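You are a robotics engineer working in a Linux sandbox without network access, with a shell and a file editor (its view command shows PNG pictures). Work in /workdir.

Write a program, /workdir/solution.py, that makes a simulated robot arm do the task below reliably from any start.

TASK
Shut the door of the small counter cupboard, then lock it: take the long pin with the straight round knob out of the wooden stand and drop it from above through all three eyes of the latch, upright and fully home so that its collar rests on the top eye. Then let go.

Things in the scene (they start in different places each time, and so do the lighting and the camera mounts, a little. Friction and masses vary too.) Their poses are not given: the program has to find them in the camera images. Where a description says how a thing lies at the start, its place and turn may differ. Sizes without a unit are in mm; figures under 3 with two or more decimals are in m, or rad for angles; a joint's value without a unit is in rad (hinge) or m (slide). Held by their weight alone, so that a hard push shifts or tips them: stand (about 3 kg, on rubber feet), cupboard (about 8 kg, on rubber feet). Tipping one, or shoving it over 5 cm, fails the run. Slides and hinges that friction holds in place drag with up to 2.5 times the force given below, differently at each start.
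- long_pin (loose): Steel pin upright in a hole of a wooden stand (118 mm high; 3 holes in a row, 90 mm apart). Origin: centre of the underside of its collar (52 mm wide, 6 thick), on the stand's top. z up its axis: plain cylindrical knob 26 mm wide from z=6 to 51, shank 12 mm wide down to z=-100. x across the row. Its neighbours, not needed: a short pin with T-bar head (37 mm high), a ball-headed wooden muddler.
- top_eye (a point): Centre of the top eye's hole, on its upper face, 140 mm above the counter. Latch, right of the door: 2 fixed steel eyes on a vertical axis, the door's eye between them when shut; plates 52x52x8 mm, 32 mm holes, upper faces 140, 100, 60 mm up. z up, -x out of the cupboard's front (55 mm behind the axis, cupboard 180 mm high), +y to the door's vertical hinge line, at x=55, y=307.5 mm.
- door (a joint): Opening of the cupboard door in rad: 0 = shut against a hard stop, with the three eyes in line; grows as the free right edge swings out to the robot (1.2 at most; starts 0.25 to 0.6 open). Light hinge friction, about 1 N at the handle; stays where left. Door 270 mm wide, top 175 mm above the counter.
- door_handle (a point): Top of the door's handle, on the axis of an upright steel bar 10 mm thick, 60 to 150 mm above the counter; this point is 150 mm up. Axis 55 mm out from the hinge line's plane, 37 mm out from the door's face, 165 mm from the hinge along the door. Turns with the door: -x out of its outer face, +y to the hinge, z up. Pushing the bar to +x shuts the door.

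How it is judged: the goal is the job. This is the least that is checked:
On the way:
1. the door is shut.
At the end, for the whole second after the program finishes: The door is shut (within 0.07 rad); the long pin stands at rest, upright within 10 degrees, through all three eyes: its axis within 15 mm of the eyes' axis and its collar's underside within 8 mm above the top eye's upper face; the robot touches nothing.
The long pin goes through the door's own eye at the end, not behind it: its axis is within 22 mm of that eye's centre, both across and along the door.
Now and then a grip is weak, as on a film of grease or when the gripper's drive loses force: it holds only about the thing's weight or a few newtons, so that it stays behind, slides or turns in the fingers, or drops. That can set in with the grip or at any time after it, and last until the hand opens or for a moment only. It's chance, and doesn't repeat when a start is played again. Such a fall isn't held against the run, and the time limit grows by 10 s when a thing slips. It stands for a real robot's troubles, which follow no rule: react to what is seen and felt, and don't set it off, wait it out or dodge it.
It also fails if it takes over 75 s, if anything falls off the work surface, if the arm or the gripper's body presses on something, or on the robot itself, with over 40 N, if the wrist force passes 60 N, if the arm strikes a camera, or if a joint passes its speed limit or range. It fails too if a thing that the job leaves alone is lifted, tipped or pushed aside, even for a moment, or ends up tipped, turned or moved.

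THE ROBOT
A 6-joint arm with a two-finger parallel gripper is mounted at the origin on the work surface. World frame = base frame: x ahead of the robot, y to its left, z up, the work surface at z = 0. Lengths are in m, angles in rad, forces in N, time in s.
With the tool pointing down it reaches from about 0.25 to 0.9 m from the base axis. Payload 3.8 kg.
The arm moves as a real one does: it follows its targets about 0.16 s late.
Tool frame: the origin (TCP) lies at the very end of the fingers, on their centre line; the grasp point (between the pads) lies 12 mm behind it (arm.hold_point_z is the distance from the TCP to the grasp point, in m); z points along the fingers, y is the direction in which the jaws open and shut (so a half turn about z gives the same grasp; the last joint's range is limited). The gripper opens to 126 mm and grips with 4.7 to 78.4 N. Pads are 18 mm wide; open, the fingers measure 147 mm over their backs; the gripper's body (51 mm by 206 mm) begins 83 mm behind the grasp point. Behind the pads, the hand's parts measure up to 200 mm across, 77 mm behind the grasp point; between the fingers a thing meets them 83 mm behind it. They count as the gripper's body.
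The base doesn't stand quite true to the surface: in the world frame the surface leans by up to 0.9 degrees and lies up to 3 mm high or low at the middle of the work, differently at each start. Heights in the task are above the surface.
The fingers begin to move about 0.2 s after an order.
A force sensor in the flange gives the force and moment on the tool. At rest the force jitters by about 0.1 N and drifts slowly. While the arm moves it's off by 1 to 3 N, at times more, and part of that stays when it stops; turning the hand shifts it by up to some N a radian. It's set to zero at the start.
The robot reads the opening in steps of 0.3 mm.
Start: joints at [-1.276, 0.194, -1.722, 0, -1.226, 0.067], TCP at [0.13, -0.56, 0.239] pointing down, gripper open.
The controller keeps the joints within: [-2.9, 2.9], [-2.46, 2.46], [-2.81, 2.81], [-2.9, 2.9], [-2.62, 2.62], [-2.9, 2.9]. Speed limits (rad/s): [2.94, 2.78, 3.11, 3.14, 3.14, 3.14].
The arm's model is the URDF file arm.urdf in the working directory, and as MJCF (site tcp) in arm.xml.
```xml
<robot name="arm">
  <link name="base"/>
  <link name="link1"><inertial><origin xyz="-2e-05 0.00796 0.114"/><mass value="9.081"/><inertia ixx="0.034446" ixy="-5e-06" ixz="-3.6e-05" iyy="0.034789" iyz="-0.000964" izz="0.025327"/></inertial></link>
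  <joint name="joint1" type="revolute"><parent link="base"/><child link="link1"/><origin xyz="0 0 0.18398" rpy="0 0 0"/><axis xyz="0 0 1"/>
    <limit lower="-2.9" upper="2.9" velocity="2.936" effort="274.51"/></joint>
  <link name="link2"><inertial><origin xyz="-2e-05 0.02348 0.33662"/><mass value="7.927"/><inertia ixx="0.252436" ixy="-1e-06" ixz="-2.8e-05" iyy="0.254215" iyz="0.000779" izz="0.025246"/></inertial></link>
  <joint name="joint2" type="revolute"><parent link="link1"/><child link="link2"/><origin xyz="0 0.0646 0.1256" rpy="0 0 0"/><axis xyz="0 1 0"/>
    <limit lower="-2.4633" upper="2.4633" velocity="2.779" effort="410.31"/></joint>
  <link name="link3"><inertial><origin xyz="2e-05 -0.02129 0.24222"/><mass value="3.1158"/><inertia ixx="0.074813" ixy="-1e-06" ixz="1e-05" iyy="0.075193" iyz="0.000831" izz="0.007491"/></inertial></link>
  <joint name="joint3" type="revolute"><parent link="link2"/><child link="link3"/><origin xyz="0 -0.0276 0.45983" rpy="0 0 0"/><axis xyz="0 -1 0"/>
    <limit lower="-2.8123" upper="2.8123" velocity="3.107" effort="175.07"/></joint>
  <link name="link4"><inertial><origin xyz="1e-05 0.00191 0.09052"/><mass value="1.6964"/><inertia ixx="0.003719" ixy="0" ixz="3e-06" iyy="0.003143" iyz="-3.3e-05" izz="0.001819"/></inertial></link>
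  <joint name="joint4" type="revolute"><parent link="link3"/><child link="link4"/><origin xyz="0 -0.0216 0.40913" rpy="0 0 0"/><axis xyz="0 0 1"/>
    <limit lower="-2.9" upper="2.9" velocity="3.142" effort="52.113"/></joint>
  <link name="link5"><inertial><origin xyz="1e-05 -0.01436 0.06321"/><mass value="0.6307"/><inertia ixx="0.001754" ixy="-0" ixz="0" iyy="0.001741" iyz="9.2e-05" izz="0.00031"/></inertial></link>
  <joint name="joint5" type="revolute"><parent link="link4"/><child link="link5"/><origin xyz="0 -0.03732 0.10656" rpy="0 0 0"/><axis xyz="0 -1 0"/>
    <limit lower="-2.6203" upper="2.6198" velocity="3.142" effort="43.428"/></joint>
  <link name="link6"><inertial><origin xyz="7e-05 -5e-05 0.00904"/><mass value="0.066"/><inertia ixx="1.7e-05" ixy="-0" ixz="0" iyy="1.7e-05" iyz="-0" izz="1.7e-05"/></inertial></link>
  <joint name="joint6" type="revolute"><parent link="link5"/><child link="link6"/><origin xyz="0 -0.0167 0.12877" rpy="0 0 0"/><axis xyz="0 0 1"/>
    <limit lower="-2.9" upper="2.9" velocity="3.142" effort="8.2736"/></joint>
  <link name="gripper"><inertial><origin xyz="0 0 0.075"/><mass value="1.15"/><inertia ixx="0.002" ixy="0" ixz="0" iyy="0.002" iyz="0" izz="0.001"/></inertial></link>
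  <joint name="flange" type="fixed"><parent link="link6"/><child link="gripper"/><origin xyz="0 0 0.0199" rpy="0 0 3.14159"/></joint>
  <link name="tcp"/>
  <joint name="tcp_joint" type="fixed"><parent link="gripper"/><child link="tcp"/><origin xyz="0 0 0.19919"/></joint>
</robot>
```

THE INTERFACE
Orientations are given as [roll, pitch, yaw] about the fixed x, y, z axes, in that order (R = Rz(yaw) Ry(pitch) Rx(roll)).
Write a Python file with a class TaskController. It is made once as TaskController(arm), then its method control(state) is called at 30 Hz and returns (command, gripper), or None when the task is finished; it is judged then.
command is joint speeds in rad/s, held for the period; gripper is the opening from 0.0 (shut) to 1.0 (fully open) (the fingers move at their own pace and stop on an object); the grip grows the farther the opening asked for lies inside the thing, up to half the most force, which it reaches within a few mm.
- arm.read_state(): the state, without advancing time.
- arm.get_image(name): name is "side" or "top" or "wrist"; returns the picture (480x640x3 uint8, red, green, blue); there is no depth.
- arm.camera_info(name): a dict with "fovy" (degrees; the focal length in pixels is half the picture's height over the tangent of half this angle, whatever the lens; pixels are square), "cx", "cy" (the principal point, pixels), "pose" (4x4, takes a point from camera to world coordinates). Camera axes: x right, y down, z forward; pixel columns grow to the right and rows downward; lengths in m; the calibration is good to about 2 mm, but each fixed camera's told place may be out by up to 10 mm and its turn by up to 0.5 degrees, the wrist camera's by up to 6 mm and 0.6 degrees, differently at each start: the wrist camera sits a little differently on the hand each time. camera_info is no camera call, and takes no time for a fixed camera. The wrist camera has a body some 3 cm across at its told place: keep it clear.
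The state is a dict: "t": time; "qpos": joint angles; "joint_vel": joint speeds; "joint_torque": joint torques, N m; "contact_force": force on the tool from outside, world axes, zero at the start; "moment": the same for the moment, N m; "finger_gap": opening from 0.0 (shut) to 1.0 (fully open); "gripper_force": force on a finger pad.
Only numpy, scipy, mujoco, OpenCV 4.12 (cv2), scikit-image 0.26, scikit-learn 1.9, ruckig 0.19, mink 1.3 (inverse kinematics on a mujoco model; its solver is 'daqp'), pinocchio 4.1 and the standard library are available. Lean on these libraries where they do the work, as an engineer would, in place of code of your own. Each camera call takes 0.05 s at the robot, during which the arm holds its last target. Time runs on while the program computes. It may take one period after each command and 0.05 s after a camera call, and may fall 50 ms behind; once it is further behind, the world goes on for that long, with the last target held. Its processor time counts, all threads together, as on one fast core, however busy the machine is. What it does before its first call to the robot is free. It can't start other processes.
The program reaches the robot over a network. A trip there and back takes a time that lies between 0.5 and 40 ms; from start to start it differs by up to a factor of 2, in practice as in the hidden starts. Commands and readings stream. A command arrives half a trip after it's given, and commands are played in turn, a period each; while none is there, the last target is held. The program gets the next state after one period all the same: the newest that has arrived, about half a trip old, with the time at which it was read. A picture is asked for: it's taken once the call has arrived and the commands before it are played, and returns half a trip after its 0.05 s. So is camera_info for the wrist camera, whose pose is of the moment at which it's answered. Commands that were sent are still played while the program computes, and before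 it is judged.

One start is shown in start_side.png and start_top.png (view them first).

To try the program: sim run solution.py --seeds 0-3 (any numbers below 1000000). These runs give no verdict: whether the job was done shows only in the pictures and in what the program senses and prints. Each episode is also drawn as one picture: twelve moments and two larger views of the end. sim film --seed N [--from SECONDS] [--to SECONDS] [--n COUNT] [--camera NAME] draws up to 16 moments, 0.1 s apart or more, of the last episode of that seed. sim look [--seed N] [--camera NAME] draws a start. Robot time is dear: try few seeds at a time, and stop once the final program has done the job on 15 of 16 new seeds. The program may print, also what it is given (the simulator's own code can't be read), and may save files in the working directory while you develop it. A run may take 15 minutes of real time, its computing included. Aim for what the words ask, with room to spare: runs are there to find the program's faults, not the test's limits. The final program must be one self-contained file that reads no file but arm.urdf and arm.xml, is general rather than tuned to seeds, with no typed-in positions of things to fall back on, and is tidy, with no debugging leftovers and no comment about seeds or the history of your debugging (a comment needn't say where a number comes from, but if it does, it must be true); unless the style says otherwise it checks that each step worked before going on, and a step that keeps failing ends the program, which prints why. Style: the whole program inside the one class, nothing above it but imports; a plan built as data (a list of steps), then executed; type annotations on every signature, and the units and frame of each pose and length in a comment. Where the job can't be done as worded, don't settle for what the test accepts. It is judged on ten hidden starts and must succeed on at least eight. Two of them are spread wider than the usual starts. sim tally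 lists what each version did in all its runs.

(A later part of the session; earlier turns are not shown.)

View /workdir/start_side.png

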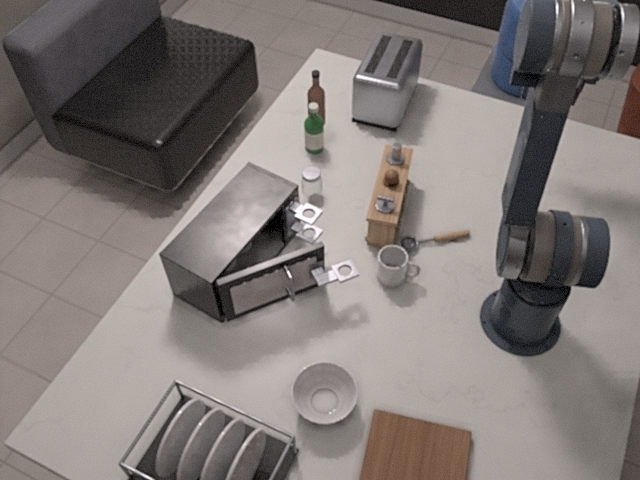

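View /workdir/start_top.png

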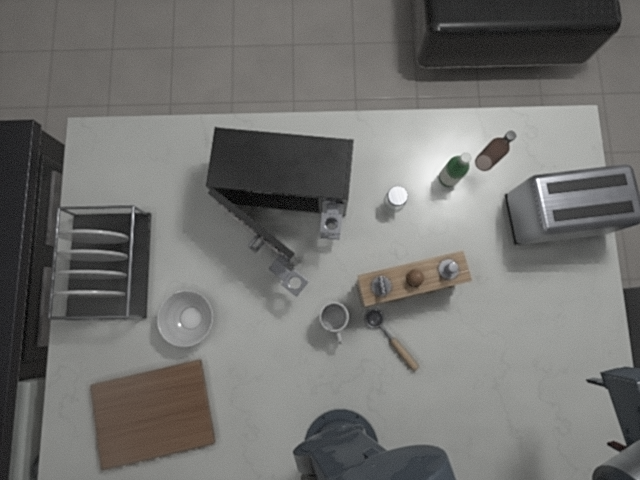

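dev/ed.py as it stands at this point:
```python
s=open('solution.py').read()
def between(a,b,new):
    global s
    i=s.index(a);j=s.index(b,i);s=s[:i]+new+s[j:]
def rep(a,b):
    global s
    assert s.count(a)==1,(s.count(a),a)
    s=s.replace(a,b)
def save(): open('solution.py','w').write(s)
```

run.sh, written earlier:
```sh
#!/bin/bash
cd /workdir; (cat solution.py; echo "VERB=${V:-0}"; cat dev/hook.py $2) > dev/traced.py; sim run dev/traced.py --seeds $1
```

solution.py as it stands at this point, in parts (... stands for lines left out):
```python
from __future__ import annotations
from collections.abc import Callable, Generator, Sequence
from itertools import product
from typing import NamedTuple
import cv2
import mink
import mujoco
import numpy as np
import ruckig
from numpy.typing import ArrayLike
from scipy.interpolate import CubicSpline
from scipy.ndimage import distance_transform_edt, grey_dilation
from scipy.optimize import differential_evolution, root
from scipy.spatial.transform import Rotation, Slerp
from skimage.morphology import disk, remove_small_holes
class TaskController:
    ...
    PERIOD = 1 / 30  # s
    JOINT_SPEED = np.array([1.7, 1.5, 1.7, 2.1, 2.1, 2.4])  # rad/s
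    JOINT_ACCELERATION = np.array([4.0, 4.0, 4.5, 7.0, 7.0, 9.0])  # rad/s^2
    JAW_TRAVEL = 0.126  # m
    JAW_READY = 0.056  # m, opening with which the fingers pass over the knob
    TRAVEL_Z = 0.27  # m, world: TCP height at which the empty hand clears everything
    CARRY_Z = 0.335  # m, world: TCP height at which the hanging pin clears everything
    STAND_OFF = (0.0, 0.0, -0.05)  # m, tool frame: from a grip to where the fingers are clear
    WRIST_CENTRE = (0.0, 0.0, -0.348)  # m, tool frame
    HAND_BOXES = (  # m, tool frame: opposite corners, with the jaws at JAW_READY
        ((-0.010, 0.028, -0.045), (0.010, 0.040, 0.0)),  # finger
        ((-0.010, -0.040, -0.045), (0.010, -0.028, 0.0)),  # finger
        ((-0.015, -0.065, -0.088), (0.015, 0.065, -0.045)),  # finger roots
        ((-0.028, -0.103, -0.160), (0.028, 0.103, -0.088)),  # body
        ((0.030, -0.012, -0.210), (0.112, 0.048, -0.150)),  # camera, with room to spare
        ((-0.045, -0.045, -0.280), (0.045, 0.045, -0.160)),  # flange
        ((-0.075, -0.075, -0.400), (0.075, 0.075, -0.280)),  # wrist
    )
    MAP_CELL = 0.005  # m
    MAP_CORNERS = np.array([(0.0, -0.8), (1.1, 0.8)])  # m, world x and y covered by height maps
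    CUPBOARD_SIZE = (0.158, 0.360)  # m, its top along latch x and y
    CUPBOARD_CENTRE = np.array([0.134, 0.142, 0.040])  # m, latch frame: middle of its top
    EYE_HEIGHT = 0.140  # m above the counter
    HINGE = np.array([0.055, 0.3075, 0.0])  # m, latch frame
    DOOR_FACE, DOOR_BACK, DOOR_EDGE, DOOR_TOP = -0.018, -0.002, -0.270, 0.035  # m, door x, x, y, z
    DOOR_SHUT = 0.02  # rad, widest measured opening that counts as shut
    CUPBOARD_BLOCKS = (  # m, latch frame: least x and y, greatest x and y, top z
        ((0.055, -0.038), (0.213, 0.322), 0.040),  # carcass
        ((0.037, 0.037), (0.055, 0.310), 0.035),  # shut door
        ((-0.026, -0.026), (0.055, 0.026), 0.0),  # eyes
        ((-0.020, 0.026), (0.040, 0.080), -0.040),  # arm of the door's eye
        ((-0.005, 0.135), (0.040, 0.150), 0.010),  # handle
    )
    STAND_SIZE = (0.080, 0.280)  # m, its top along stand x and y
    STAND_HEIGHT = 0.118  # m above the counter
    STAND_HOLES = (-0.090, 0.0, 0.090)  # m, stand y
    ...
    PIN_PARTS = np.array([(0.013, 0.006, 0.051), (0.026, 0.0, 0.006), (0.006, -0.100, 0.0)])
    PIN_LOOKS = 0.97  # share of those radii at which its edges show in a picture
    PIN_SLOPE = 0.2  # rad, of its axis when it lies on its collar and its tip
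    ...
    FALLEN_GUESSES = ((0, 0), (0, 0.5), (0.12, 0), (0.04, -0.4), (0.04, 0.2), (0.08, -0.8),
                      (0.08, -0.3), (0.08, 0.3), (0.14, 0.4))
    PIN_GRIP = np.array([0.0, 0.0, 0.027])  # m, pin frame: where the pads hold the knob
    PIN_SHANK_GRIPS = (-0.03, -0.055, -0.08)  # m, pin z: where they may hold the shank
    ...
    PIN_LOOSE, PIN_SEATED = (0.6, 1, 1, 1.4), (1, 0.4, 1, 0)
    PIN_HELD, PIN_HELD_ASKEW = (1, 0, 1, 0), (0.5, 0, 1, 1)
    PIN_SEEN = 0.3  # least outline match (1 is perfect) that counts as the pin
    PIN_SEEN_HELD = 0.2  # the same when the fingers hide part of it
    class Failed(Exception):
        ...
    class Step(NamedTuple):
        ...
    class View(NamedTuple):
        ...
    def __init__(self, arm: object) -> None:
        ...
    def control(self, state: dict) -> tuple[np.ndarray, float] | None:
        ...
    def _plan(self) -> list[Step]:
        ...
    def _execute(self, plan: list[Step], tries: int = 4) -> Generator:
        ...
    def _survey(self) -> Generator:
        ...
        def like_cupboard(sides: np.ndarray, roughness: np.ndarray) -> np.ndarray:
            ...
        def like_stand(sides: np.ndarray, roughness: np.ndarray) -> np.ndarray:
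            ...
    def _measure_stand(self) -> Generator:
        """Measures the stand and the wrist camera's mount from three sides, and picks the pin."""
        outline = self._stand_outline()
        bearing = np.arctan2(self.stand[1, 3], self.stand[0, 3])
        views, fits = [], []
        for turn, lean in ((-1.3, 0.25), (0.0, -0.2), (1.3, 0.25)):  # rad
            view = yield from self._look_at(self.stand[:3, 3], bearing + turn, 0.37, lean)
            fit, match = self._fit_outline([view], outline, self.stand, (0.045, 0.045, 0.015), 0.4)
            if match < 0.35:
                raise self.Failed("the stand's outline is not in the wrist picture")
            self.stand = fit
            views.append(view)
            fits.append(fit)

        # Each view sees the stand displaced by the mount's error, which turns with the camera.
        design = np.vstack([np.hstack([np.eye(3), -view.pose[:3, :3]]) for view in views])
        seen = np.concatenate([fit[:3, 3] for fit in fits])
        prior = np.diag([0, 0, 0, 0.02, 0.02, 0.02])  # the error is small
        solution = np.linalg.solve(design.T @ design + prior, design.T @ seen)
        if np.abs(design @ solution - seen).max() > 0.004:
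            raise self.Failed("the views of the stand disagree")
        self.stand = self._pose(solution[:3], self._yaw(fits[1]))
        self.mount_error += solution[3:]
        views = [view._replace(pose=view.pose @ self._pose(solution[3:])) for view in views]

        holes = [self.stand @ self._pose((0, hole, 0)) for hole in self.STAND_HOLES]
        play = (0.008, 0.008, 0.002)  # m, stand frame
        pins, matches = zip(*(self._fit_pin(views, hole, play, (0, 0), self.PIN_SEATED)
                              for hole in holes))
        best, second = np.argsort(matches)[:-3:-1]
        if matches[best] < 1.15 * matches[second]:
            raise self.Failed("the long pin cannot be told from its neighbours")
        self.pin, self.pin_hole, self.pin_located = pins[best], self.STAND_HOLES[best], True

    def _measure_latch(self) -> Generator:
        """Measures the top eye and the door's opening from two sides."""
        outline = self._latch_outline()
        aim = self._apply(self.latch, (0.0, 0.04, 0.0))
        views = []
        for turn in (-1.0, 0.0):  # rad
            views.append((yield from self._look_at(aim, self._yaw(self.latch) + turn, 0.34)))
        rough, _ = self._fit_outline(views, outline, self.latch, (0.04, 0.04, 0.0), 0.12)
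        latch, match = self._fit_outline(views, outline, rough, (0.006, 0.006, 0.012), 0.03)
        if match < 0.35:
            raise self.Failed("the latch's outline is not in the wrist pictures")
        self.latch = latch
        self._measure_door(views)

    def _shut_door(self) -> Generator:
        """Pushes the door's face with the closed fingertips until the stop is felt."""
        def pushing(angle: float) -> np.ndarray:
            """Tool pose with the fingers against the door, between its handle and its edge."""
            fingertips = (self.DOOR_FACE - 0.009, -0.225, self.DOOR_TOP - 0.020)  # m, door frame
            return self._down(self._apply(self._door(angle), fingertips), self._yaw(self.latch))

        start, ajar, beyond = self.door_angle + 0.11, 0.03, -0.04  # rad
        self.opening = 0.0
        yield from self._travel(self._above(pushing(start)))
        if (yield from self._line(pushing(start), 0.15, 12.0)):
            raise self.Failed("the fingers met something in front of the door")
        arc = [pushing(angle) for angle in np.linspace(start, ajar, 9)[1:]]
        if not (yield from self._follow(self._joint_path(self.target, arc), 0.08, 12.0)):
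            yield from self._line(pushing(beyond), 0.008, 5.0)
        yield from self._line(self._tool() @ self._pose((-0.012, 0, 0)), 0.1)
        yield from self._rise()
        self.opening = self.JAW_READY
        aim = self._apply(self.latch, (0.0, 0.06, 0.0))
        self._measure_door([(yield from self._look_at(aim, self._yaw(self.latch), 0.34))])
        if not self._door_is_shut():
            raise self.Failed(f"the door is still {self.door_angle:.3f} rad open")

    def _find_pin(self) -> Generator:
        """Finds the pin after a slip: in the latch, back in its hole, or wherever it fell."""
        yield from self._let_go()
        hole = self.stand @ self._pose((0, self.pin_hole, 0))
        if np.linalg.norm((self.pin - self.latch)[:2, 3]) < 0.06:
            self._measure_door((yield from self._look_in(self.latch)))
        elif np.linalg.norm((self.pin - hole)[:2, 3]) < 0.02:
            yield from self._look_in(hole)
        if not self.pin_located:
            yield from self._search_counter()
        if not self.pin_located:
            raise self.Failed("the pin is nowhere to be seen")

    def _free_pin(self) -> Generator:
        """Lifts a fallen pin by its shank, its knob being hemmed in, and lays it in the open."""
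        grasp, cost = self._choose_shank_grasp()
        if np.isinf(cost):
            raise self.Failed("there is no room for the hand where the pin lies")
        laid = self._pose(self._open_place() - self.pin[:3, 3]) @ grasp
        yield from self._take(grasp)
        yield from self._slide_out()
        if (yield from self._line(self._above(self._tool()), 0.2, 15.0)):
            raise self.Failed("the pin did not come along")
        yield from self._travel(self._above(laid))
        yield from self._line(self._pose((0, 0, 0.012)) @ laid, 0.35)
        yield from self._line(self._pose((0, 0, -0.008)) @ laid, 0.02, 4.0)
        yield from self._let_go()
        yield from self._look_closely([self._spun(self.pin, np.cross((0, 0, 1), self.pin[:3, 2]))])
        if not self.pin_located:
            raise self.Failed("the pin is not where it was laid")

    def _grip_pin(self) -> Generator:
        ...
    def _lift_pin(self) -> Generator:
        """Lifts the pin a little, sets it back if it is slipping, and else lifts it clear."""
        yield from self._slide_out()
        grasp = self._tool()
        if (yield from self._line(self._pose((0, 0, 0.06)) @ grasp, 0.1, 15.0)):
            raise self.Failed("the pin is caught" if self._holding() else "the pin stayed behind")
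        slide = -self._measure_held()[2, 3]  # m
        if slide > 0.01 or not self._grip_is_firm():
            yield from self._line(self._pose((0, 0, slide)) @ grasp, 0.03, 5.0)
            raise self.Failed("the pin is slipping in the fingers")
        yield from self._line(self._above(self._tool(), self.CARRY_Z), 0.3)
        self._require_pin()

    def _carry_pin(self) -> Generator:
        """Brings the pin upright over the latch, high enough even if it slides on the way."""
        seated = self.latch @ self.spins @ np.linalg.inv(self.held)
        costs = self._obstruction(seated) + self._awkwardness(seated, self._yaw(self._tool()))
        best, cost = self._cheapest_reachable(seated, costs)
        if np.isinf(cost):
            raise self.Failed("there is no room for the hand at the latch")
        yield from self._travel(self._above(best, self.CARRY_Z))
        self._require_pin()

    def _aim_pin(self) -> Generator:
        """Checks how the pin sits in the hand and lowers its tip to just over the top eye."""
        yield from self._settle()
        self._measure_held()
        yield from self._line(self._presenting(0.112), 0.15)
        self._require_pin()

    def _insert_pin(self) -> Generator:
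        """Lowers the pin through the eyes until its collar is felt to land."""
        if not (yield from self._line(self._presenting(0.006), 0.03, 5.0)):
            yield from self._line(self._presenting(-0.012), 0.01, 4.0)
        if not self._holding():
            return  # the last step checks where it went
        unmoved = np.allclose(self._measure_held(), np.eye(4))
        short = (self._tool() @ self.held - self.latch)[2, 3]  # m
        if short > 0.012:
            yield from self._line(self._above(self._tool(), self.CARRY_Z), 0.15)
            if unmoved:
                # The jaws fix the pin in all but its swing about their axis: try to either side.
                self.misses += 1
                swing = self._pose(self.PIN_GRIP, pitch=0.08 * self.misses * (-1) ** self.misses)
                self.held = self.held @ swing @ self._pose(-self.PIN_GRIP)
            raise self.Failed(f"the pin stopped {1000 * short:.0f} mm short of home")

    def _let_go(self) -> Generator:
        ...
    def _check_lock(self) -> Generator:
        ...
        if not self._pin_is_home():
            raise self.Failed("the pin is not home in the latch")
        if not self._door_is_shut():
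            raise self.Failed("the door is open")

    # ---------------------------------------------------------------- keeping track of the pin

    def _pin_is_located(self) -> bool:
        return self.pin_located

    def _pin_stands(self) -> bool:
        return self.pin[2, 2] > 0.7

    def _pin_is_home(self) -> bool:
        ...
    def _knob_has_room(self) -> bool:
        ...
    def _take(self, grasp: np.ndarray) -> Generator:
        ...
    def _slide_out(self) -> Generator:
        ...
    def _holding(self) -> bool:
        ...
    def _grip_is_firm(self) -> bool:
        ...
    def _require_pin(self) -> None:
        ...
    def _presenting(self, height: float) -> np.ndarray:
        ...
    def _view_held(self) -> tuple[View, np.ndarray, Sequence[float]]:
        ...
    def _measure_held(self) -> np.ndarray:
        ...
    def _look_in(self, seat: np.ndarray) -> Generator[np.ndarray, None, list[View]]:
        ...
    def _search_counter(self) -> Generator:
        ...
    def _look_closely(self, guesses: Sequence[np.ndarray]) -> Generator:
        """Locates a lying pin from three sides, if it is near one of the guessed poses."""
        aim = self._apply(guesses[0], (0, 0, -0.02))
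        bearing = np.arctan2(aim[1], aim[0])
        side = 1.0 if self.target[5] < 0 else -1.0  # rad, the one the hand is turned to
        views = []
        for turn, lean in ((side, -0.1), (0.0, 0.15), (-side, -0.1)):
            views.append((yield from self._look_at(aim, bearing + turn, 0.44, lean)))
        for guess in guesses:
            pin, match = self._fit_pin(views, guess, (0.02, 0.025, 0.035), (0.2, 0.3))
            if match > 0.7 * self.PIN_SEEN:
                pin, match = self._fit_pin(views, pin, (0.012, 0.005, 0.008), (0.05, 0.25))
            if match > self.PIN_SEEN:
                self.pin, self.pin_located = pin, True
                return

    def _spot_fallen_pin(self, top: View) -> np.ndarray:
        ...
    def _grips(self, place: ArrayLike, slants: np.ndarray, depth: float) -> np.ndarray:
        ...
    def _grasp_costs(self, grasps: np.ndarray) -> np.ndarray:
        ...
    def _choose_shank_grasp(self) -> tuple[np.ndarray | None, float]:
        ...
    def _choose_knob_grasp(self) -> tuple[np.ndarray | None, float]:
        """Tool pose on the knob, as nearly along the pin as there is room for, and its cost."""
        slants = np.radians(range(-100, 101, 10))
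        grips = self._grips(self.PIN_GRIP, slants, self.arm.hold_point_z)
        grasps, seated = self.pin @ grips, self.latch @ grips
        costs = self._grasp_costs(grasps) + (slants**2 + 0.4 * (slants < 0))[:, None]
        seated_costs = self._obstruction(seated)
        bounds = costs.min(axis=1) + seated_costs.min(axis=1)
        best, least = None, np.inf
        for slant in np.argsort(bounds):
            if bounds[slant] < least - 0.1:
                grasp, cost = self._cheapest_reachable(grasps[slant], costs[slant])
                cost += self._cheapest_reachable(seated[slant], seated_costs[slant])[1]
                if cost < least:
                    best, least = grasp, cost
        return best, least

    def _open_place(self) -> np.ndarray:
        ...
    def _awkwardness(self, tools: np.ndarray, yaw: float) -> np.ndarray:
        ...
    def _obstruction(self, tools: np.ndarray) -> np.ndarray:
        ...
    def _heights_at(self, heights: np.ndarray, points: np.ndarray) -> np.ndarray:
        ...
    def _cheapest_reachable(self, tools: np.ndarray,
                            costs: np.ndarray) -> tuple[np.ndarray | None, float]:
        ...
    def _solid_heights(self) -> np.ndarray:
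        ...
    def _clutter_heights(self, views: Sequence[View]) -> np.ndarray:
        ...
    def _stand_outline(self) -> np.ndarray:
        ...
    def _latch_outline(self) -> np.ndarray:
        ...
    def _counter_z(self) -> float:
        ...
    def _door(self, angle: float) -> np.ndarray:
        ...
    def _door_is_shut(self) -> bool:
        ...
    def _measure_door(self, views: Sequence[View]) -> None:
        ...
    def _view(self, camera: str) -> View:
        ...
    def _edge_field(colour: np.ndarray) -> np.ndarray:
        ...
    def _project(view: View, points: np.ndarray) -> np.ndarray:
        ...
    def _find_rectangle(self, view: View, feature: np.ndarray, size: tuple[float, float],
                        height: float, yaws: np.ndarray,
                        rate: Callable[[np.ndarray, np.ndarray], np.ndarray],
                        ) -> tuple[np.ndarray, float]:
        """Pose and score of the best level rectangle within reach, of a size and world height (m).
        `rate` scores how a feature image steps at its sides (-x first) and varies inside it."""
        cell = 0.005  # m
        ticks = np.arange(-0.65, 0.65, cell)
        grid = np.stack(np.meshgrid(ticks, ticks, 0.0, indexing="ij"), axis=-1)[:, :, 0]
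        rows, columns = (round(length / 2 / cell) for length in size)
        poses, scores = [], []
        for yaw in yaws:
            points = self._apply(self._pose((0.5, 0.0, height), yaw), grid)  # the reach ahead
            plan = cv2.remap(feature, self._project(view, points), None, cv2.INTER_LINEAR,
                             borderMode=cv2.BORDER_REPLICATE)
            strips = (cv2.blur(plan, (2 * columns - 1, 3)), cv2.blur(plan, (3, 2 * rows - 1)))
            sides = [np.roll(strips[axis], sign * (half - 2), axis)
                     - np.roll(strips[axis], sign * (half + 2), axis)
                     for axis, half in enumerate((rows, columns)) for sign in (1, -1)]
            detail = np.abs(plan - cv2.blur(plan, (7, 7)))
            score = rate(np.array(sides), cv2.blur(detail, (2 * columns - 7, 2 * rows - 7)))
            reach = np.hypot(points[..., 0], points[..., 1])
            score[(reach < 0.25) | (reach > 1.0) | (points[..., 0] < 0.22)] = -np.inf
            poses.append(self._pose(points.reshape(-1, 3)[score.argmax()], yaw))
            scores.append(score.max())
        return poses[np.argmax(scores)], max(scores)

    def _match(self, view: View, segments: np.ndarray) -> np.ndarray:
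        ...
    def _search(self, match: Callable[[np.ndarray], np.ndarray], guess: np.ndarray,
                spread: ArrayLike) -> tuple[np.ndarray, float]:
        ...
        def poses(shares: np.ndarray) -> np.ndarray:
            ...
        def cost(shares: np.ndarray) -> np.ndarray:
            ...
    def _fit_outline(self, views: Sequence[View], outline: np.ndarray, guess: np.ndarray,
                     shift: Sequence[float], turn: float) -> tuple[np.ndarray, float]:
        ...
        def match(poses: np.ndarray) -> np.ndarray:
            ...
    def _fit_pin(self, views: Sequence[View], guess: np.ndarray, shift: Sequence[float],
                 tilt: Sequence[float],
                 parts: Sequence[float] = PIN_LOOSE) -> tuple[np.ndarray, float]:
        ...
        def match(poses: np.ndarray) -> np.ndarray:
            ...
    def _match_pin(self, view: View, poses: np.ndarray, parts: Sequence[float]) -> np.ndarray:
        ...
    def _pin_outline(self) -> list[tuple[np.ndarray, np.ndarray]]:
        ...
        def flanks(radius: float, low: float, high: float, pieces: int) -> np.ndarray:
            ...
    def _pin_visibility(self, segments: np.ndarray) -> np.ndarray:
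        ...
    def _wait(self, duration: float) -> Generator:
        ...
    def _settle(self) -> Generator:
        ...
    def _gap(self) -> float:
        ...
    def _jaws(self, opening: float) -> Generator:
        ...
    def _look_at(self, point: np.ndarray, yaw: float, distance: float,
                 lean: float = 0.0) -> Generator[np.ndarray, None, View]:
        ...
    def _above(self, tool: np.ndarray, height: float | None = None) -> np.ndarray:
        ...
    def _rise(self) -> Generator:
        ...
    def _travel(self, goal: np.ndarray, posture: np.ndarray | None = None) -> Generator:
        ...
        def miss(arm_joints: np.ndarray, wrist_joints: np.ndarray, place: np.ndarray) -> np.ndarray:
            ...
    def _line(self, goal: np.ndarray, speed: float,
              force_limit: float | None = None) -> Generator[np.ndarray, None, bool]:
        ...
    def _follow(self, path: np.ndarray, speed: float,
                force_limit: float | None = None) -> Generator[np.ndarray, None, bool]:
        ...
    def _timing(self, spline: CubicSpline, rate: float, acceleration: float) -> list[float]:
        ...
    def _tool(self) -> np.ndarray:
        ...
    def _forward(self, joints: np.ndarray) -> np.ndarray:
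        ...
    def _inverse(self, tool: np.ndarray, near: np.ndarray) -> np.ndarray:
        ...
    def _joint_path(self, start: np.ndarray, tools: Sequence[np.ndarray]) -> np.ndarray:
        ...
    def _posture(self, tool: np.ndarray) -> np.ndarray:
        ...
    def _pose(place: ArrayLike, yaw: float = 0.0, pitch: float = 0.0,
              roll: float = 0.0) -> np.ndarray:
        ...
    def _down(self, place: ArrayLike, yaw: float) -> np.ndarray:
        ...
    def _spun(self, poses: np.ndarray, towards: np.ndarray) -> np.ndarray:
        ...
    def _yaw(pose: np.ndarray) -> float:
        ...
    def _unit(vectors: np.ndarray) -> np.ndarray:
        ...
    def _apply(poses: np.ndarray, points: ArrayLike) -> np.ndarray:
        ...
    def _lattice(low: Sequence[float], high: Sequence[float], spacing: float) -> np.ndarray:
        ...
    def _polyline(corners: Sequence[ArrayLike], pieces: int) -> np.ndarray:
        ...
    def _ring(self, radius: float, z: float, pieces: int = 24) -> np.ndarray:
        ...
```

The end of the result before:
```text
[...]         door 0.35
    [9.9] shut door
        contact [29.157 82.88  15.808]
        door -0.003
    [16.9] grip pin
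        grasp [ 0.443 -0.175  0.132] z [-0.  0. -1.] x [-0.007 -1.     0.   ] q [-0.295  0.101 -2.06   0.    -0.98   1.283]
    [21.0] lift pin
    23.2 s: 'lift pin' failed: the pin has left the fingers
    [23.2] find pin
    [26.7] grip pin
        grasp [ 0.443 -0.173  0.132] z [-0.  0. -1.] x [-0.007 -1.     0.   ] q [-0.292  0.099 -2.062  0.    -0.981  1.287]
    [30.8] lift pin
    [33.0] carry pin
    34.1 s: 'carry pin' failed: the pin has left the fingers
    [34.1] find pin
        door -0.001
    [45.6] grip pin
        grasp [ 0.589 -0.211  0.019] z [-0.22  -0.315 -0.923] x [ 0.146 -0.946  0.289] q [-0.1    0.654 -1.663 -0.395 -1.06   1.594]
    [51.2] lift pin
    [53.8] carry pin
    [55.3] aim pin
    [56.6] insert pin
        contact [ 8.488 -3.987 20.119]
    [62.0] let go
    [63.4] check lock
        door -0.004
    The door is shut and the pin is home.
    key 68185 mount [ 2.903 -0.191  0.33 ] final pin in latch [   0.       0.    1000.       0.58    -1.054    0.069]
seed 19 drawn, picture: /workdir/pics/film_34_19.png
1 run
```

```bash
cd /workdir; python - <<'E'
import sys;sys.path.insert(0,'dev')
import ed;from ed import *
between("        views = [view._replace(pose=view.pose @ self._pose(solution","    def _measure_latch",'''        correction = self._pose(solution[3:])
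        self._pick_out_pin([view._replace(pose=view.pose @ correction) for view in views])

''')
rep("    def _pin_is_located(self)",'''    def _pick_out_pin(self, views: Sequence[View]) -> None:
        """Tells the long pin from the muddler by colour and from the T-bar pin by outline."""
        def woodiness(hole: float) -> float:
            head = self._apply(self.stand, (0, hole, 0.02))
            colours = [cv2.getRectSubPix(view.colour, (15, 15), self._project(view, head).tolist())
                       for view in views]
            red, _, blue = np.mean(colours, axis=(0, 1, 2))
            return red - blue

        holes = sorted(self.STAND_HOLES, key=woodiness)[:2]
        play = (0.008, 0.008, 0.002)  # m, stand frame
        pins, matches = zip(*(self._fit_pin(views, self.stand @ self._pose((0, hole, 0)), play,
                                            (0, 0), self.PIN_SEATED) for hole in holes))
        if max(matches) < 1.3 * min(matches):
            raise self.Failed("the long pin cannot be told from its neighbours")
        best = np.argmax(matches)
        self.pin, self.pin_hole, self.pin_located = pins[best], holes[best], True

    def _pin_is_located(self)''')
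for a,c in [("        aim = self._apply(self.latch, (0.0, 0.04, 0.0))","m, world: between the eye and the door"),
 ("        aim = self._apply(self.latch, (0.0, 0.06, 0.0))","m, world: by the door's free edge"),
 ("        aim = self._apply(guesses[0], (0, 0, -0.02))","m, world: the middle of the pin"),
 ("            head = self._apply(self.stand, (0, hole, 0.02))","m, world"),
 ("        hole = self.stand @ self._pose((0, self.pin_hole, 0))","pin to world, as at the start"),
 ("        laid = self._pose(self._open_place() - self.pin[:3, 3]) @ grasp","tool to world"),
 ("        yield from self._line(self._tool() @ self._pose((-0.012, 0, 0)), 0.1)","m, tool frame"),
 ("        if (yield from self._line(self._pose((0, 0, 0.06)) @ grasp, 0.1, 15.0)):","m, world"),
 ("        yield from self._line(self._pose((0, 0, 0.012)) @ laid, 0.35)","m, world: just above"),
 ("        yield from self._line(self._pose((0, 0, -0.008)) @ laid, 0.02, 4.0)","m, world: to touch"),
 ("        yield from self._line(self._presenting(0.112), 0.15)","m, latch z of the collar"),
 ("        if not (yield from self._line(self._presenting(0.006), 0.03, 5.0)):","m, latch z"),
 ("            yield from self._line(self._presenting(-0.012), 0.01, 4.0)","m, latch z"),
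 ("        seated = self.latch @ self.spins @ np.linalg.inv(self.held)","tool to world, pin home"),
 ("        grasps, seated = self.pin @ grips, self.latch @ grips","tool to world")]:
    rep(a+"\n",a+"  # "+c+"\n")
rep("self.latch)[2, 3]  # m\n","self.latch)[2, 3]  # m, collar over the top eye\n")
rep("self._measure_held()[2, 3]  # m\n","self._measure_held()[2, 3]  # m, along the pin, out of the fingers\n")
rep("yaw), grid)  # the reach ahead","yaw), grid)  # m, world: the reach")
save()
E
sed -i 's/s.t0+.2:/s.t0+.4:/; s/.0268/.028/' dev/slide.py; dev/run.sh 116 dev/slide.py | cut -c1-150; awk 'length>100{print FNR}' solution.py; sed -n '/def _spot_fallen_pin/,$p' solution.py
```

```text
seed 116: ran (53.44 s, 2.5 s of it while the program computed)
  peaks (forces smoothed over 0.04 s; joint_speed as a share of its limit): {'wrist_N': 15.91, 'joint_speed': 0.76}
  printed:
    [0.0] survey
    [0.0] measure stand
    5.9 s: 'measure stand' failed: the views of the stand disagree
    [5.9] measure stand
        0.13    0.5[11.7] measure latch
        door 0.419
    [15.5] shut door
        contact [28.047 82.984 15.745]
        door 0.0
    [22.7] grip pin
        grasp [ 0.624 -0.213  0.135] z [ 0. -0. -1.] x [0.706 0.709 0.   ] q [-0.27   0.455 -1.599  0.    -1.088 -1.058]
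        pin [ 625.1 -212.7  122.3] [ 0. -0.  1.] d [-0.6 -0.4  2.6] [-0.  0.] m 0.32 gap 25.3 F 39.2
    [27.1] lift pin
        pin [ 626.2 -212.4  179.6] [-0.011 -0.01   1.   ] d [-1.4  0.6 -2.8] [ 0.016 -0.   ] m 0.09 gap 25.0 F 39.2
        pin [ 625.1 -212.6  159.7] [-0.017 -0.017  1.   ] d [ -0.5  -0.  -10.7] [ 0.025 -0.   ] m 0.34 gap 25.0 F 39.2
    30.0 s: 'lift pin' failed: the pin is slipping in the fingers
    [30.0] find pin
        pin [ 626.1 -212.3  127.3] [0. 0. 1.] d [0.4 1.4 5.6] [0. 0.] m 0.47 gap 56.1 F 0.0
    [34.5] grip pin
        grasp [ 0.626 -0.212  0.143] z [-0. -0. -1.] x [ 0.966 -0.257  0.   ] q [-0.269  0.45  -1.59   0.    -1.102 -0.009]
        pin [ 624.9 -211.8  122.3] [-0. -0.  1.] d [ 1.2 -0.2 -5. ] [-0. -0.] m 0.29 gap 25.3 F 39.2
    [38.4] lift pin
        pin [ 625.9 -211.7  181.2] [-0.034  0.009  0.999] d [-1.  -0.4 -1. ] [ 0.035 -0.   ] m 0.28 gap 25.3 F 39.2
        pin [ 625.9 -211.6  180.7] [-0.04   0.011  0.999] d [-1.  -0.4 10.4] [ 0.042 -0.   ] m 0.29 gap 25.3 F 39.2
    [40.6] carry pin
    [41.8] aim pin
        pin [439.6  61.3 314.2] [-0.034 -0.005  0.999] d [-1.1 -0.5 -0.9] [0.033 0.   ] m 0.32 gap 25.3 F 39.2
        pin [439.4  61.3 314.1] [-0.031 -0.004  1.   ] d [-0.9 -0.5 11. ] [ 0.03 -0.  ] m 0.32 gap 25.3 F 39.2
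    [43.0] insert pin
        contact [ 1.181  0.099 19.98 ]
        pin [439.   62.4 142.7] [-0.026 -0.004  1.   ] d [-0.6 -0.5 -1.3] [0.026 0.   ] m 0.27 gap 25.3 F 39.2
        pin [439.   62.4 142.8] [-0.025 -0.004  1.   ] d [-0.6 -0.5 10.8] [0.025 0.   ] m 0.27 gap 25.3 F 39.2
    [47.9] let go
    [49.2] check lock
        pin [438.7  61.9 144.4] [0. 0. 1.] d [-0.4  0.4 -1.1] [0. 0.] m 0.39 gap 56.1 F 0.0
        door 0.002
    The door is shut and the pin is home.
    key 75596 mount [ 2.84   6.376 -0.644] final pin in latch [   0.       0.    1000.      -0.407    0.381   -1.064]
seed 116 drawn, picture: /workdir/pics/film_35_116.png
1 run
    def _spot_fallen_pin(self, top: View) -> np.ndarray:
        """Pose, lying on the counter, that best explains the edges that are new in the top view."""
        change = self._edge_field(top.colour - self.first_views[0].colour)
        novelty = np.clip(3 * (change * top.edges).sum(axis=2), 0, 1)
        cupboard = np.zeros_like(novelty)  # left out, as its door has moved as well
        for low, high, z in self.CUPBOARD_BLOCKS:
            block = self._apply(self.latch, list(product(*zip(low, high), (z - 0.1, z))))
            cv2.fillConvexPoly(cupboard, cv2.convexHull(self._project(top, block).astype(int)), 1)
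        novelty *= 1 - cv2.dilate(cupboard, disk(3))
        top = top._replace(edges=top.edges * novelty[..., None])

        places = self.map_points + (0, 0, self.PIN_PARTS[1, 0])
        odds = cv2.remap(cv2.blur(novelty, (13, 13)), self._project(top, places), None,
                         cv2.INTER_LINEAR).astype(float) ** 4 + 1e-12
        odds *= (1 - np.linalg.norm((places - self.pin[:3, 3])[..., :2], axis=2) / 0.55).clip(0)
        odds *= np.linalg.norm(places, axis=2) > 0.25  # within reach
        for lead in self.false_leads:
            odds *= np.linalg.norm(places - lead, axis=2) > 0.02
        count = 12000
        poses = np.tile(np.eye(4), (count, 1, 1))
        poses[:, :3, 3] = self.rng.choice(places.reshape(-1, 3), count, p=odds.ravel() / odds.sum())
        angles = np.column_stack([np.full(count, np.pi / 2 - self.PIN_SLOPE),
                                  self.rng.uniform(0, 2 * np.pi, count)])
        poses[:, :3, :3] = Rotation.from_euler("yz", angles).as_matrix()
        likely = poses[np.argsort(self._match_pin(top, poses, self.PIN_LOOSE))[-6:]]
        poses, matches = zip(*(self._fit_pin([top], pose, (0, 0.01, 0.015), (0.2, 0))
                               for pose in likely))
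        return poses[np.argmax(matches)]

    # ---------------------------------------------------------------- choosing a grip

    def _grips(self, place: ArrayLike, slants: np.ndarray, depth: float) -> np.ndarray:
        """Tool-to-pin poses [slant, spin] with the TCP `depth` (m) beyond a place (pin frame).
        A slant is the hand's angle from the pin's axis, positive with the camera facing the tip."""
        fingers = self._down((0, 0, -depth), 0.0)
        return np.array([self.spins @ self._pose(place, pitch=slant) @ fingers for slant in slants])

    def _grasp_costs(self, grasps: np.ndarray) -> np.ndarray:
        return (self._obstruction(grasps) + self._obstruction(grasps @ self._pose(self.STAND_OFF))
                + self._awkwardness(grasps, self._yaw(self.stand)))

    def _choose_shank_grasp(self) -> tuple[np.ndarray | None, float]:
        """Tool pose on a lying pin's shank, as upright as there is room for, and its cost."""
        slants = np.radians([-110, -100, -90, -80, -70, 70, 80, 90, 100, 110])
        grips = [self._grips((0, 0, z), slants, 0.005) for z in self.PIN_SHANK_GRIPS]
        grasps = self.pin @ np.reshape(grips, (-1, 4, 4))
        leaning = 1 + grasps[:, 2, 2]
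        return self._cheapest_reachable(grasps, self._grasp_costs(grasps) + 4 * leaning)

    def _choose_knob_grasp(self) -> tuple[np.ndarray | None, float]:
        """Tool pose on the knob, as nearly along the pin as there is room for, and its cost."""
        slants = np.radians(range(-100, 101, 10))
        grips = self._grips(self.PIN_GRIP, slants, self.arm.hold_point_z)
        grasps, seated = self.pin @ grips, self.latch @ grips  # tool to world
        costs = self._grasp_costs(grasps) + (slants**2 + 0.4 * (slants < 0))[:, None]
        seated_costs = self._obstruction(seated)
        bounds = costs.min(axis=1) + seated_costs.min(axis=1)
        best, least = None, np.inf
        for slant in np.argsort(bounds):
            if bounds[slant] < least - 0.1:
                grasp, cost = self._cheapest_reachable(grasps[slant], costs[slant])
                cost += self._cheapest_reachable(seated[slant], seated_costs[slant])[1]
                if cost < least:
                    best, least = grasp, cost
        return best, least

    def _open_place(self) -> np.ndarray:
        """Where a lying pin's origin is well away from everything, within easy reach."""
        room = self.MAP_CELL * distance_transform_edt(self._solid_heights() + self.clutter == 0)
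        places = self.map_points + (0, 0, self._counter_z() + self.PIN_PARTS[1, 0])
        merit = room.clip(0, 0.15) - 0.1 * np.linalg.norm(places - self.pin[:3, 3], axis=2)
        reach = np.linalg.norm(places, axis=2)
        merit[(reach < 0.4) | (reach > 0.6) | (places[..., 0] < 0.25)] = -np.inf
        return places.reshape(-1, 3)[merit.argmax()]

    def _awkwardness(self, tools: np.ndarray, yaw: float) -> np.ndarray:
        """Cost of tool poses for tipping the jaws' axis and for turning away from a yaw."""
        jaws = tools[..., :3, 1]
        return 4 * jaws[..., 2] ** 2 + 0.1 * (1 - jaws @ self._down((0, 0, 0), yaw)[:3, 1])

    def _obstruction(self, tools: np.ndarray) -> np.ndarray:
        """Cost of tool poses: infinite where the hand meets the counter, the cupboard or the
        stand, and growing where it comes close to those two or reaches into the clutter."""
        solid = self._solid_heights()
        certain = grey_dilation(np.where(solid > 0, solid + 0.003, self._counter_z()), size=3)
        near = grey_dilation(solid, size=7)
        doubtful = np.where(near > 0, near + 0.01, self.clutter)
        points = self._apply(tools, self.hand_points)
        hits = points[..., 2] < self._heights_at(certain, points)
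        doubts = points[..., 2] < self._heights_at(doubtful, points)
        return np.where(hits.any(axis=-1), np.inf, 0.3 * np.sqrt(doubts.sum(axis=-1)))

    def _heights_at(self, heights: np.ndarray, points: np.ndarray) -> np.ndarray:
        """A height map's values under world points."""
        row, column = (np.rint((points[..., axis] - self.MAP_CORNERS[0, axis]) / self.MAP_CELL)
                       .astype(int) for axis in (0, 1))
        return heights.take(np.ravel_multi_index((row, column), heights.shape, mode="clip"))

    def _cheapest_reachable(self, tools: np.ndarray,
                            costs: np.ndarray) -> tuple[np.ndarray | None, float]:
        """The cheapest tool pose that the arm can come down to with its wrist bent and its elbow
        not folded up, and its cost, which is infinite if there is none."""
        for index in np.argsort(costs)[:np.isfinite(costs).sum()]:
            tool = tools[index]
            try:
                overhead = self._above(tool, self.CARRY_Z)
                path = self._joint_path(self._posture(overhead), np.linspace(overhead, tool, 5)[1:])
            except self.Failed:
                continue
            bend = path[:, 4] * np.sign(path[0, 4])
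            if 0.3 < bend.min() and bend.max() < 2.0 and np.abs(path[:, 2]).max() < 2.6:
                return tool, costs[index]
        return None, np.inf

    def _solid_heights(self) -> np.ndarray:
        """Height map (m, world) of the shut cupboard and of the stand with the pin's neighbours."""
        half = np.array(self.STAND_SIZE) / 2
        stand = [(-half, half, 0.0)] + [((-0.03, hole - 0.03), (0.03, hole + 0.03), 0.055)
                                        for hole in self.STAND_HOLES if hole != self.pin_hole]
        heights = np.zeros(self.map_points.shape[:2])
        for frame, blocks in ((self.latch, self.CUPBOARD_BLOCKS), (self.stand, stand)):
            local = self._apply(np.linalg.inv(frame), self.map_points)[..., :2]
            for low, high, top in blocks:
                inside = ((local >= low) & (local <= high)).all(axis=2)
                heights = np.maximum(heights, inside * (frame[2, 3] + top))
        return heights

    def _clutter_heights(self, views: Sequence[View]) -> np.ndarray:
        """Generous height map (m, world) of whatever is not bare counter in any of the views."""
        layer = 0.02  # m
        columns = self.map_points[:, :, None] + np.outer(np.arange(1, 11) * layer, (0, 0, 1))
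        filled = np.ones(columns.shape[:3], bool)
        for view in views:
            edges = self._edge_field(cv2.GaussianBlur(view.colour, (0, 0), 0.8))
            things = (np.linalg.norm(edges, axis=2) > 0.4).astype(np.uint8)
            things = cv2.morphologyEx(things, cv2.MORPH_CLOSE, disk(5))
            things = remove_small_holes(things > 0, max_size=1500).astype(np.uint8)
            pixels = self._project(view, columns).reshape(len(columns), -1, 2)
            filled &= cv2.remap(things, pixels, None, cv2.INTER_NEAREST).reshape(filled.shape) > 0
        return grey_dilation(layer * filled.cumprod(axis=2).sum(axis=2), size=5)

    # ---------------------------------------------------------------- the scene

    def _stand_outline(self) -> np.ndarray:
        """Segments (stand frame) round the stand's top."""
        x, y = np.array(self.STAND_SIZE) / 2
        return self._polyline([(x, y, 0), (x, -y, 0), (-x, -y, 0), (-x, y, 0), (x, y, 0)], 20)

    def _latch_outline(self) -> np.ndarray:
        """Segments (latch frame) of the top eye's plate and hole and of the corner behind it."""
        half, hole = 0.026, 0.016  # m
        front, top = self.HINGE[0], self.CUPBOARD_CENTRE[2]
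        side = self.CUPBOARD_CENTRE[1] - self.CUPBOARD_SIZE[1] / 2
        plate = [(half, half, 0), (-half, half, 0), (-half, -half, 0), (half, -half, 0)]
        corner = [(front, 0.2, top), (front, side, top), (0.17, side, top)]
        return np.concatenate(
            [self._polyline(plate, 10), self._ring(hole, 0.0), self._polyline(corner, 20)])

    def _counter_z(self) -> float:
        """World height (m) of the counter under the stand."""
        return self.stand[2, 3] - self.STAND_HEIGHT

    def _door(self, angle: float) -> np.ndarray:
        """Door-to-world pose at an opening angle."""
        return self.latch @ self._pose(self.HINGE, -angle)

    def _door_is_shut(self) -> bool:
        return self.door_angle < self.DOOR_SHUT

    def _measure_door(self, views: Sequence[View]) -> None:
        """Updates the door's angle from the outline of its top."""
        corners = [(self.DOOR_FACE, -0.1), (self.DOOR_FACE, self.DOOR_EDGE),
                   (self.DOOR_BACK, self.DOOR_EDGE), (self.DOOR_BACK, -0.1)]  # m, door frame
        outline = self._polyline([(x, y, self.DOOR_TOP) for x, y in corners], 20)
        angles = np.arange(-0.02, 1.2, 0.001)
        segments = np.array([self._apply(self._door(angle), outline) for angle in angles])
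        matches = np.mean([self._match(view, segments) for view in views], axis=(0, 2))
        if matches.max() < 0.25:
            raise self.Failed("the door's outline is not in the wrist picture")
        self.door_angle = angles[matches.argmax()]

    # ---------------------------------------------------------------- vision

    def _view(self, camera: str) -> View:
        picture = self.arm.get_image(camera).astype(np.float32)
        info = self.arm.camera_info(camera)
        pose = np.array(info["pose"])
        if camera == "wrist":
            pose = pose @ self._pose(self.mount_error)
        colour = np.log(cv2.GaussianBlur(picture, (0, 0), 0.8) + 20)
        focal = len(picture) / 2 / np.tan(np.radians(info["fovy"]) / 2)
        centre = np.array([info["cx"], info["cy"]])
        return self.View(colour, self._edge_field(colour), pose, focal, centre)

    @staticmethod
    def _edge_field(colour: np.ndarray) -> np.ndarray:
        """Per pixel, edge strength (0 to 1) times cosine and sine of twice the gradient's angle."""
        dx, dy = cv2.Sobel(colour, -1, 1, 0) / 8, cv2.Sobel(colour, -1, 0, 1) / 8
        field = np.dstack([(dx * dx - dy * dy).mean(axis=2), (2 * dx * dy).mean(axis=2)])
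        energy = np.linalg.norm(field, axis=2, keepdims=True) + 1e-12
        return field / (energy + 0.03 * np.sqrt(energy))

    @staticmethod
    def _project(view: View, points: np.ndarray) -> np.ndarray:
        """Pixels (column, row) of world points."""
        local = (points.reshape(-1, 3) - view.pose[:3, 3]) @ view.pose[:3, :3]
        pixels = view.focal * local[:, :2] / local[:, 2:] + view.centre
        return pixels.astype(np.float32).reshape(*points.shape[:-1], 2)

    def _find_rectangle(self, view: View, feature: np.ndarray, size: tuple[float, float],
                        height: float, yaws: np.ndarray,
< truncated lines 255-316 >
...ndarray:
            segments = self._apply(poses, outline)
            return np.mean([self._match(view, segments) for view in views], axis=(0, 2))

        return self._search(match, guess, (*shift, 0.0, 0.0, turn))

    def _fit_pin(self, views: Sequence[View], guess: np.ndarray, shift: Sequence[float],
                 tilt: Sequence[float],
                 parts: Sequence[float] = PIN_LOOSE) -> tuple[np.ndarray, float]:
        """Pose and match of the pin, with its knob within `shift` (its x, y, z) of a guess and
        its axis within `tilt` (about its x, y)."""
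        knob, back = self._pose(self.PIN_GRIP), self._pose(-self.PIN_GRIP)

        def match(poses: np.ndarray) -> np.ndarray:
            return np.mean([self._match_pin(view, poses @ back, parts) for view in views], axis=0)

        pose, quality = self._search(match, guess @ knob, (*shift, *tilt, 0.0))
        return pose @ back, quality

    def _match_pin(self, view: View, poses: np.ndarray, parts: Sequence[float]) -> np.ndarray:
        """Match of the pin's visible outline at each pose. It is the geometric mean over the
        parts, so that a look-alike of just one part scores low."""
        axis = poses[:, :3, 2]
        sight = self._unit(view.pose[:3, 3] - poses[:, :3, 3])
        facing = self._spun(poses, np.cross(axis, sight))
        degrees = np.degrees(np.arccos((axis * sight).sum(axis=1).clip(-1, 1))).round().astype(int)
        match = np.ones(len(poses))
        for (segments, visible), weight in zip(self.pin_outline, parts):
            if weight:
                along = self._match(view, self._apply(facing, segments))
                mean = np.average(along, axis=1, weights=visible[degrees] + 1e-6)
                match *= np.maximum(mean, 0.03 + 0.02 * mean) ** (weight / sum(parts))
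        return match

    def _pin_outline(self) -> list[tuple[np.ndarray, np.ndarray]]:
        """Segments (pin frame, seen from its +x side) and their visibility, for the knob's end,
        the knob's sides, the collar and the shank."""
        def flanks(radius: float, low: float, high: float, pieces: int) -> np.ndarray:
            return np.concatenate([self._polyline([(0, y, low), (0, y, high)], pieces)
                                   for y in (radius, -radius)])

        knob, collar, shank = self.PIN_PARTS * (self.PIN_LOOKS, 1, 1)
        parts = [self._ring(knob[0], knob[2]),
                 flanks(*knob, 8),
                 np.concatenate([self._ring(collar[0], z) for z in collar[1:]]),
                 flanks(*shank, 16)]
        return [(segments, self._pin_visibility(segments)) for segments in parts]

    def _pin_visibility(self, segments: np.ndarray) -> np.ndarray:
        """Whether each segment is clear of the pin's own parts, for each whole degree between
        the pin's axis and the line of sight."""
        x, y, z = segments[:, 0].T
        angle = np.radians(np.linspace(0.1, 179.8, 181))[:, None]
        sin, cos = np.sin(angle), np.cos(angle)
        visible = np.ones((len(angle), len(segments)), bool)
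        skin = 1e-4  # m, so that a part does not hide its own surface
        for radius, low, high in self.PIN_PARTS * (self.PIN_LOOKS, 1, 1):
            chord = np.sqrt(np.maximum((radius - skin) ** 2 - y**2, 0))
            ends = np.array([(low + skin - z) / cos, (high - skin - z) / cos])
            enters = np.maximum((-chord - x) / sin, ends.min(axis=0).clip(0))
            leaves = np.minimum((chord - x) / sin, ends.max(axis=0))
            visible &= enters >= leaves
        return visible

    # ---------------------------------------------------------------- motion

    def _wait(self, duration: float) -> Generator:
        for _ in range(round(duration / self.PERIOD)):
            yield self.target

    def _settle(self) -> Generator:
        """Waits until the arm has caught up with its target and stands still."""
        for _ in range(15):
            behind = np.abs(self.target - self.state["qpos"]).max()
            if behind < 0.01 and np.abs(self.state["joint_vel"]).max() < 0.008:
                return
            yield self.target

    def _gap(self) -> float:
        """The jaws' measured opening in m."""
        return self.state["finger_gap"] * self.JAW_TRAVEL

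    def _jaws(self, opening: float) -> Generator:
        """Orders an opening (m) and waits until the fingers stand still."""
        self.opening = opening
        yield from self._wait(0.4)
        for _ in range(20):
            before = self._gap()
            yield from self._wait(0.13)
            if abs(self._gap() - before) < 0.0005:
                return

    def _look_at(self, point: np.ndarray, yaw: float, distance: float,
                 lean: float = 0.0) -> Generator[np.ndarray, None, View]:
        """Wrist picture of a world point, with the hand leaning about its y from straight down."""
        in_view = self._apply(self.mount, (0.0, -0.1 * distance, distance))  # m, tool frame
        leaning, upright = (self._down(point, yaw) @ self._pose((0, 0, 0), pitch=pitch)
                            @ self._pose(-in_view) for pitch in (lean, 0.0))
        try:
            yield from self._travel(leaning)
        except self.Failed:  # at the edge of the arm's reach
            yield from self._travel(upright)
        yield from self._settle()
        return self._view("wrist")

    def _above(self, tool: np.ndarray, height: float | None = None) -> np.ndarray:
        """A tool pose raised to at least a world height; by default, to where the hand can turn."""
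        height = height or np.interp(tool[2, 2], (-0.9, -0.3), (self.TRAVEL_Z, self.CARRY_Z))
        return self._pose((0, 0, max(height - tool[2, 3], 0))) @ tool

    def _rise(self) -> Generator:
        overhead = self._above(self._tool())
        if (overhead - self._tool())[2, 3] > 0.04:
            yield from self._line(overhead, 0.3)

    def _travel(self, goal: np.ndarray, posture: np.ndarray | None = None) -> Generator:
        """Takes the TCP straight to a tool pose overhead, while the wrist's joints turn evenly.
        It ends near the joint angles `posture`, if they are given."""
        def miss(arm_joints: np.ndarray, wrist_joints: np.ndarray, place: np.ndarray) -> np.ndarray:
            return self._forward(np.r_[arm_joints, wrist_joints])[:3, 3] - place

        yield from self._rise()
        end = self._posture(goal) if posture is None else self._inverse(goal, posture)
        path = np.linspace(self.target, end, 9)
        places = np.linspace(self._tool()[:3, 3], goal[:3, 3], len(path))
        for joints, place in zip(path[1:-1], places[1:-1]):
            joints[:3] = root(miss, joints[:3], args=(joints[3:], place), tol=1e-5).x
        if (np.abs(path) > self.model.jnt_range[:, 1]).any():
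            raise self.Failed("the way leads beyond a joint's range")
        yield from self._follow(path, 0.8)

    def _line(self, goal: np.ndarray, speed: float,
              force_limit: float | None = None) -> Generator[np.ndarray, None, bool]:
        """Moves straight to a tool pose nearby; see _follow."""
        start = self._tool()
        shares = np.linspace(0, 1, 7)[1:]
        tools = np.array([start + share * (goal - start) for share in shares])
        turn = Slerp([0, 1], Rotation.from_matrix([start[:3, :3], goal[:3, :3]]))
        tools[:, :3, :3] = turn(shares).as_matrix()
        return (yield from self._follow(self._joint_path(self.target, tools), speed, force_limit))

    def _follow(self, path: np.ndarray, speed: float,
                force_limit: float | None = None) -> Generator[np.ndarray, None, bool]:
        """Moves along a joint path with the TCP at up to `speed` (m/s). Given a force limit (N),
        it stops at that much force or on losing the pin, and returns whether it did."""
        spline = CubicSpline(np.linspace(0, 1, len(path)), path)
        places = [self._forward(joints)[:3, 3] for joints in path]
        length = np.linalg.norm(np.diff(places, axis=0), axis=1).sum() + 1e-4  # m
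        acceleration = 1.2 if self._holding() else 2.2  # m/s^2
        targets = spline(self._timing(spline, speed / length, acceleration / length))
        if force_limit is None:
            yield from targets
            return False

        yield from self._settle()
        resting = np.array(self.state["contact_force"])  # the sensor's zero shifts with each move
        was_holding = self._holding()
        stopped = False
        for target in targets:
            yield target
            force = np.linalg.norm(self.state["contact_force"] - resting)
            stopped = force > force_limit or (was_holding and not self._holding())
            if stopped:
                # The target runs ahead of the arm: take it back to where the contact was felt.
                yield from np.linspace(self.target, self.state["qpos"], 3)[1:]
                break
        yield from self._wait(0.15)
        yield from self._settle()
        return stopped

    def _timing(self, spline: CubicSpline, rate: float, acceleration: float) -> list[float]:
        """Share of a joint path done after each period, within `rate` (1/s), `acceleration`
        (1/s^2) and the joints' own limits."""
        shares = np.linspace(0, 1, 50)
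        slope, bend = (np.abs(spline(shares, order)).max(axis=0) + 1e-6 for order in (1, 2))
        acceleration = min(acceleration, *(self.JOINT_ACCELERATION / slope))
        move = ruckig.InputParameter(1)
        move.current_position, move.target_position = [0.0], [1.0]
        move.max_velocity = [
            min(rate, *(self.JOINT_SPEED / slope), *np.sqrt(self.JOINT_ACCELERATION / bend))]
        move.max_acceleration, move.max_jerk = [acceleration], [8 * acceleration]
        profile = ruckig.Trajectory(1)
        ruckig.Ruckig(1).calculate(move, profile)
        times = np.arange(self.PERIOD, profile.duration, self.PERIOD)
        return [profile.at_time(time)[0][0] for time in times] + [1.0]

    # ---------------------------------------------------------------- kinematics and geometry

    def _tool(self) -> np.ndarray:
        """Tool pose at the present joint target."""
        return self._forward(self.target)

    def _forward(self, joints: np.ndarray) -> np.ndarray:
        self.kinematics.update(joints)
        return self.kinematics.get_transform_frame_to_world("tcp", "site").as_matrix()

    def _inverse(self, tool: np.ndarray, near: np.ndarray) -> np.ndarray:
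        """Joint angles for a tool pose, close to `near`."""
        self.kinematics.update(near)
        self.tcp_task.set_target(mink.SE3.from_matrix(tool))
        for _ in range(30):
            if np.linalg.norm(self.tcp_task.compute_error(self.kinematics)) < 1e-5:
                return self.kinematics.q.copy()
            change = mink.solve_ik(self.kinematics, [self.tcp_task], 1.0, "daqp",
                                   damping=1e-8, limits=self.joint_limits)
            self.kinematics.integrate_inplace(change, 0.4 / max(np.abs(change).max(), 0.4))
        raise self.Failed("the place is out of reach")

    def _joint_path(self, start: np.ndarray, tools: Sequence[np.ndarray]) -> np.ndarray:
        """Joint angles from `start` through a row of tool poses."""
        path = [start]
        for tool in tools:
            path.append(self._inverse(tool, path[-1]))
        return np.array(path)

    def _posture(self, tool: np.ndarray) -> np.ndarray:
        """Joint angles for a tool pose, with the elbow up and the forearm turned the least."""
        wrist = self._apply(tool, self.WRIST_CENTRE)
        if np.hypot(*wrist[:2]) < 0.2:
            raise self.Failed("the wrist would come too close to the base")
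        bearing = np.arctan2(wrist[1], wrist[0])
        joints = self._inverse(self._down(wrist + self.WRIST_CENTRE, bearing),
                               np.array([bearing, 0.2, -1.7, 0.0, -1.2, 0.0]))
        forearm = Rotation.from_euler("ZY", [joints[0], joints[1] - joints[2]])
        turn, bend, twist = (forearm.inv() * Rotation.from_matrix(tool[:3, :3])).as_euler("ZYZ")
        wrists = np.array([(turn, -bend, twist + np.pi), (turn + np.pi, bend, twist)])
        wrists = (wrists + np.pi) % (2 * np.pi) - np.pi
        for angles in wrists if abs(turn) < 2.0 else wrists[::-1]:
            if (np.abs(angles) < self.model.jnt_range[3:, 1] - 0.2).all():
                joints[3:] = angles
                return self._inverse(tool, joints)
        raise self.Failed("the wrist cannot turn that far")

    @staticmethod
    def _pose(place: ArrayLike, yaw: float = 0.0, pitch: float = 0.0,
              roll: float = 0.0) -> np.ndarray:
        pose = np.eye(4)
        pose[:3, :3] = Rotation.from_euler("xyz", [roll, pitch, yaw]).as_matrix()
        pose[:3, 3] = place
        return pose

    def _down(self, place: ArrayLike, yaw: float) -> np.ndarray:
        """Tool pose that points straight down at a world point."""
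        return self._pose(place, yaw, roll=np.pi)

    def _spun(self, poses: np.ndarray, towards: np.ndarray) -> np.ndarray:
        """Poses turned about their own z to bring their y closest to world directions."""
        spun = poses.copy()
        spun[..., :3, 0] = self._unit(np.cross(towards, poses[..., :3, 2]))
        spun[..., :3, 1] = np.cross(poses[..., :3, 2], spun[..., :3, 0])
        return spun

    @staticmethod
    def _yaw(pose: np.ndarray) -> float:
        return np.arctan2(pose[1, 0], pose[0, 0])

    @staticmethod
    def _unit(vectors: np.ndarray) -> np.ndarray:
        return vectors / (np.linalg.norm(vectors, axis=-1, keepdims=True) + 1e-12)

    @staticmethod
    def _apply(poses: np.ndarray, points: ArrayLike) -> np.ndarray:
        """Takes an array of points through one pose, or through each of several."""
        points = np.asarray(points)
        turned = points.reshape(-1, 3) @ np.swapaxes(poses[..., :3, :3], -1, -2)
        return (turned + poses[..., None, :3, 3]).reshape(*poses.shape[:-2], *points.shape)

    @staticmethod
    def _lattice(low: Sequence[float], high: Sequence[float], spacing: float) -> np.ndarray:
        """Points that fill a box, at most `spacing` apart."""
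        ticks = [np.linspace(a, b, int(np.ceil((b - a) / spacing)) + 1) for a, b in zip(low, high)]
        return np.array(list(product(*ticks)))

    @staticmethod
    def _polyline(corners: Sequence[ArrayLike], pieces: int) -> np.ndarray:
        """Segments [segment, end, xyz] through the corners, so many to each side."""
        sides = [np.linspace(start, end, pieces + 1) for start, end in zip(corners, corners[1:])]
        return np.concatenate([np.stack([side[:-1], side[1:]], axis=1) for side in sides])

    def _ring(self, radius: float, z: float, pieces: int = 24) -> np.ndarray:
        """Segments of a circle about the z axis."""
        angles = np.linspace(0, 2 * np.pi, pieces + 1)
        return self._polyline([(radius * np.cos(a), radius * np.sin(a), z) for a in angles], 1)
```

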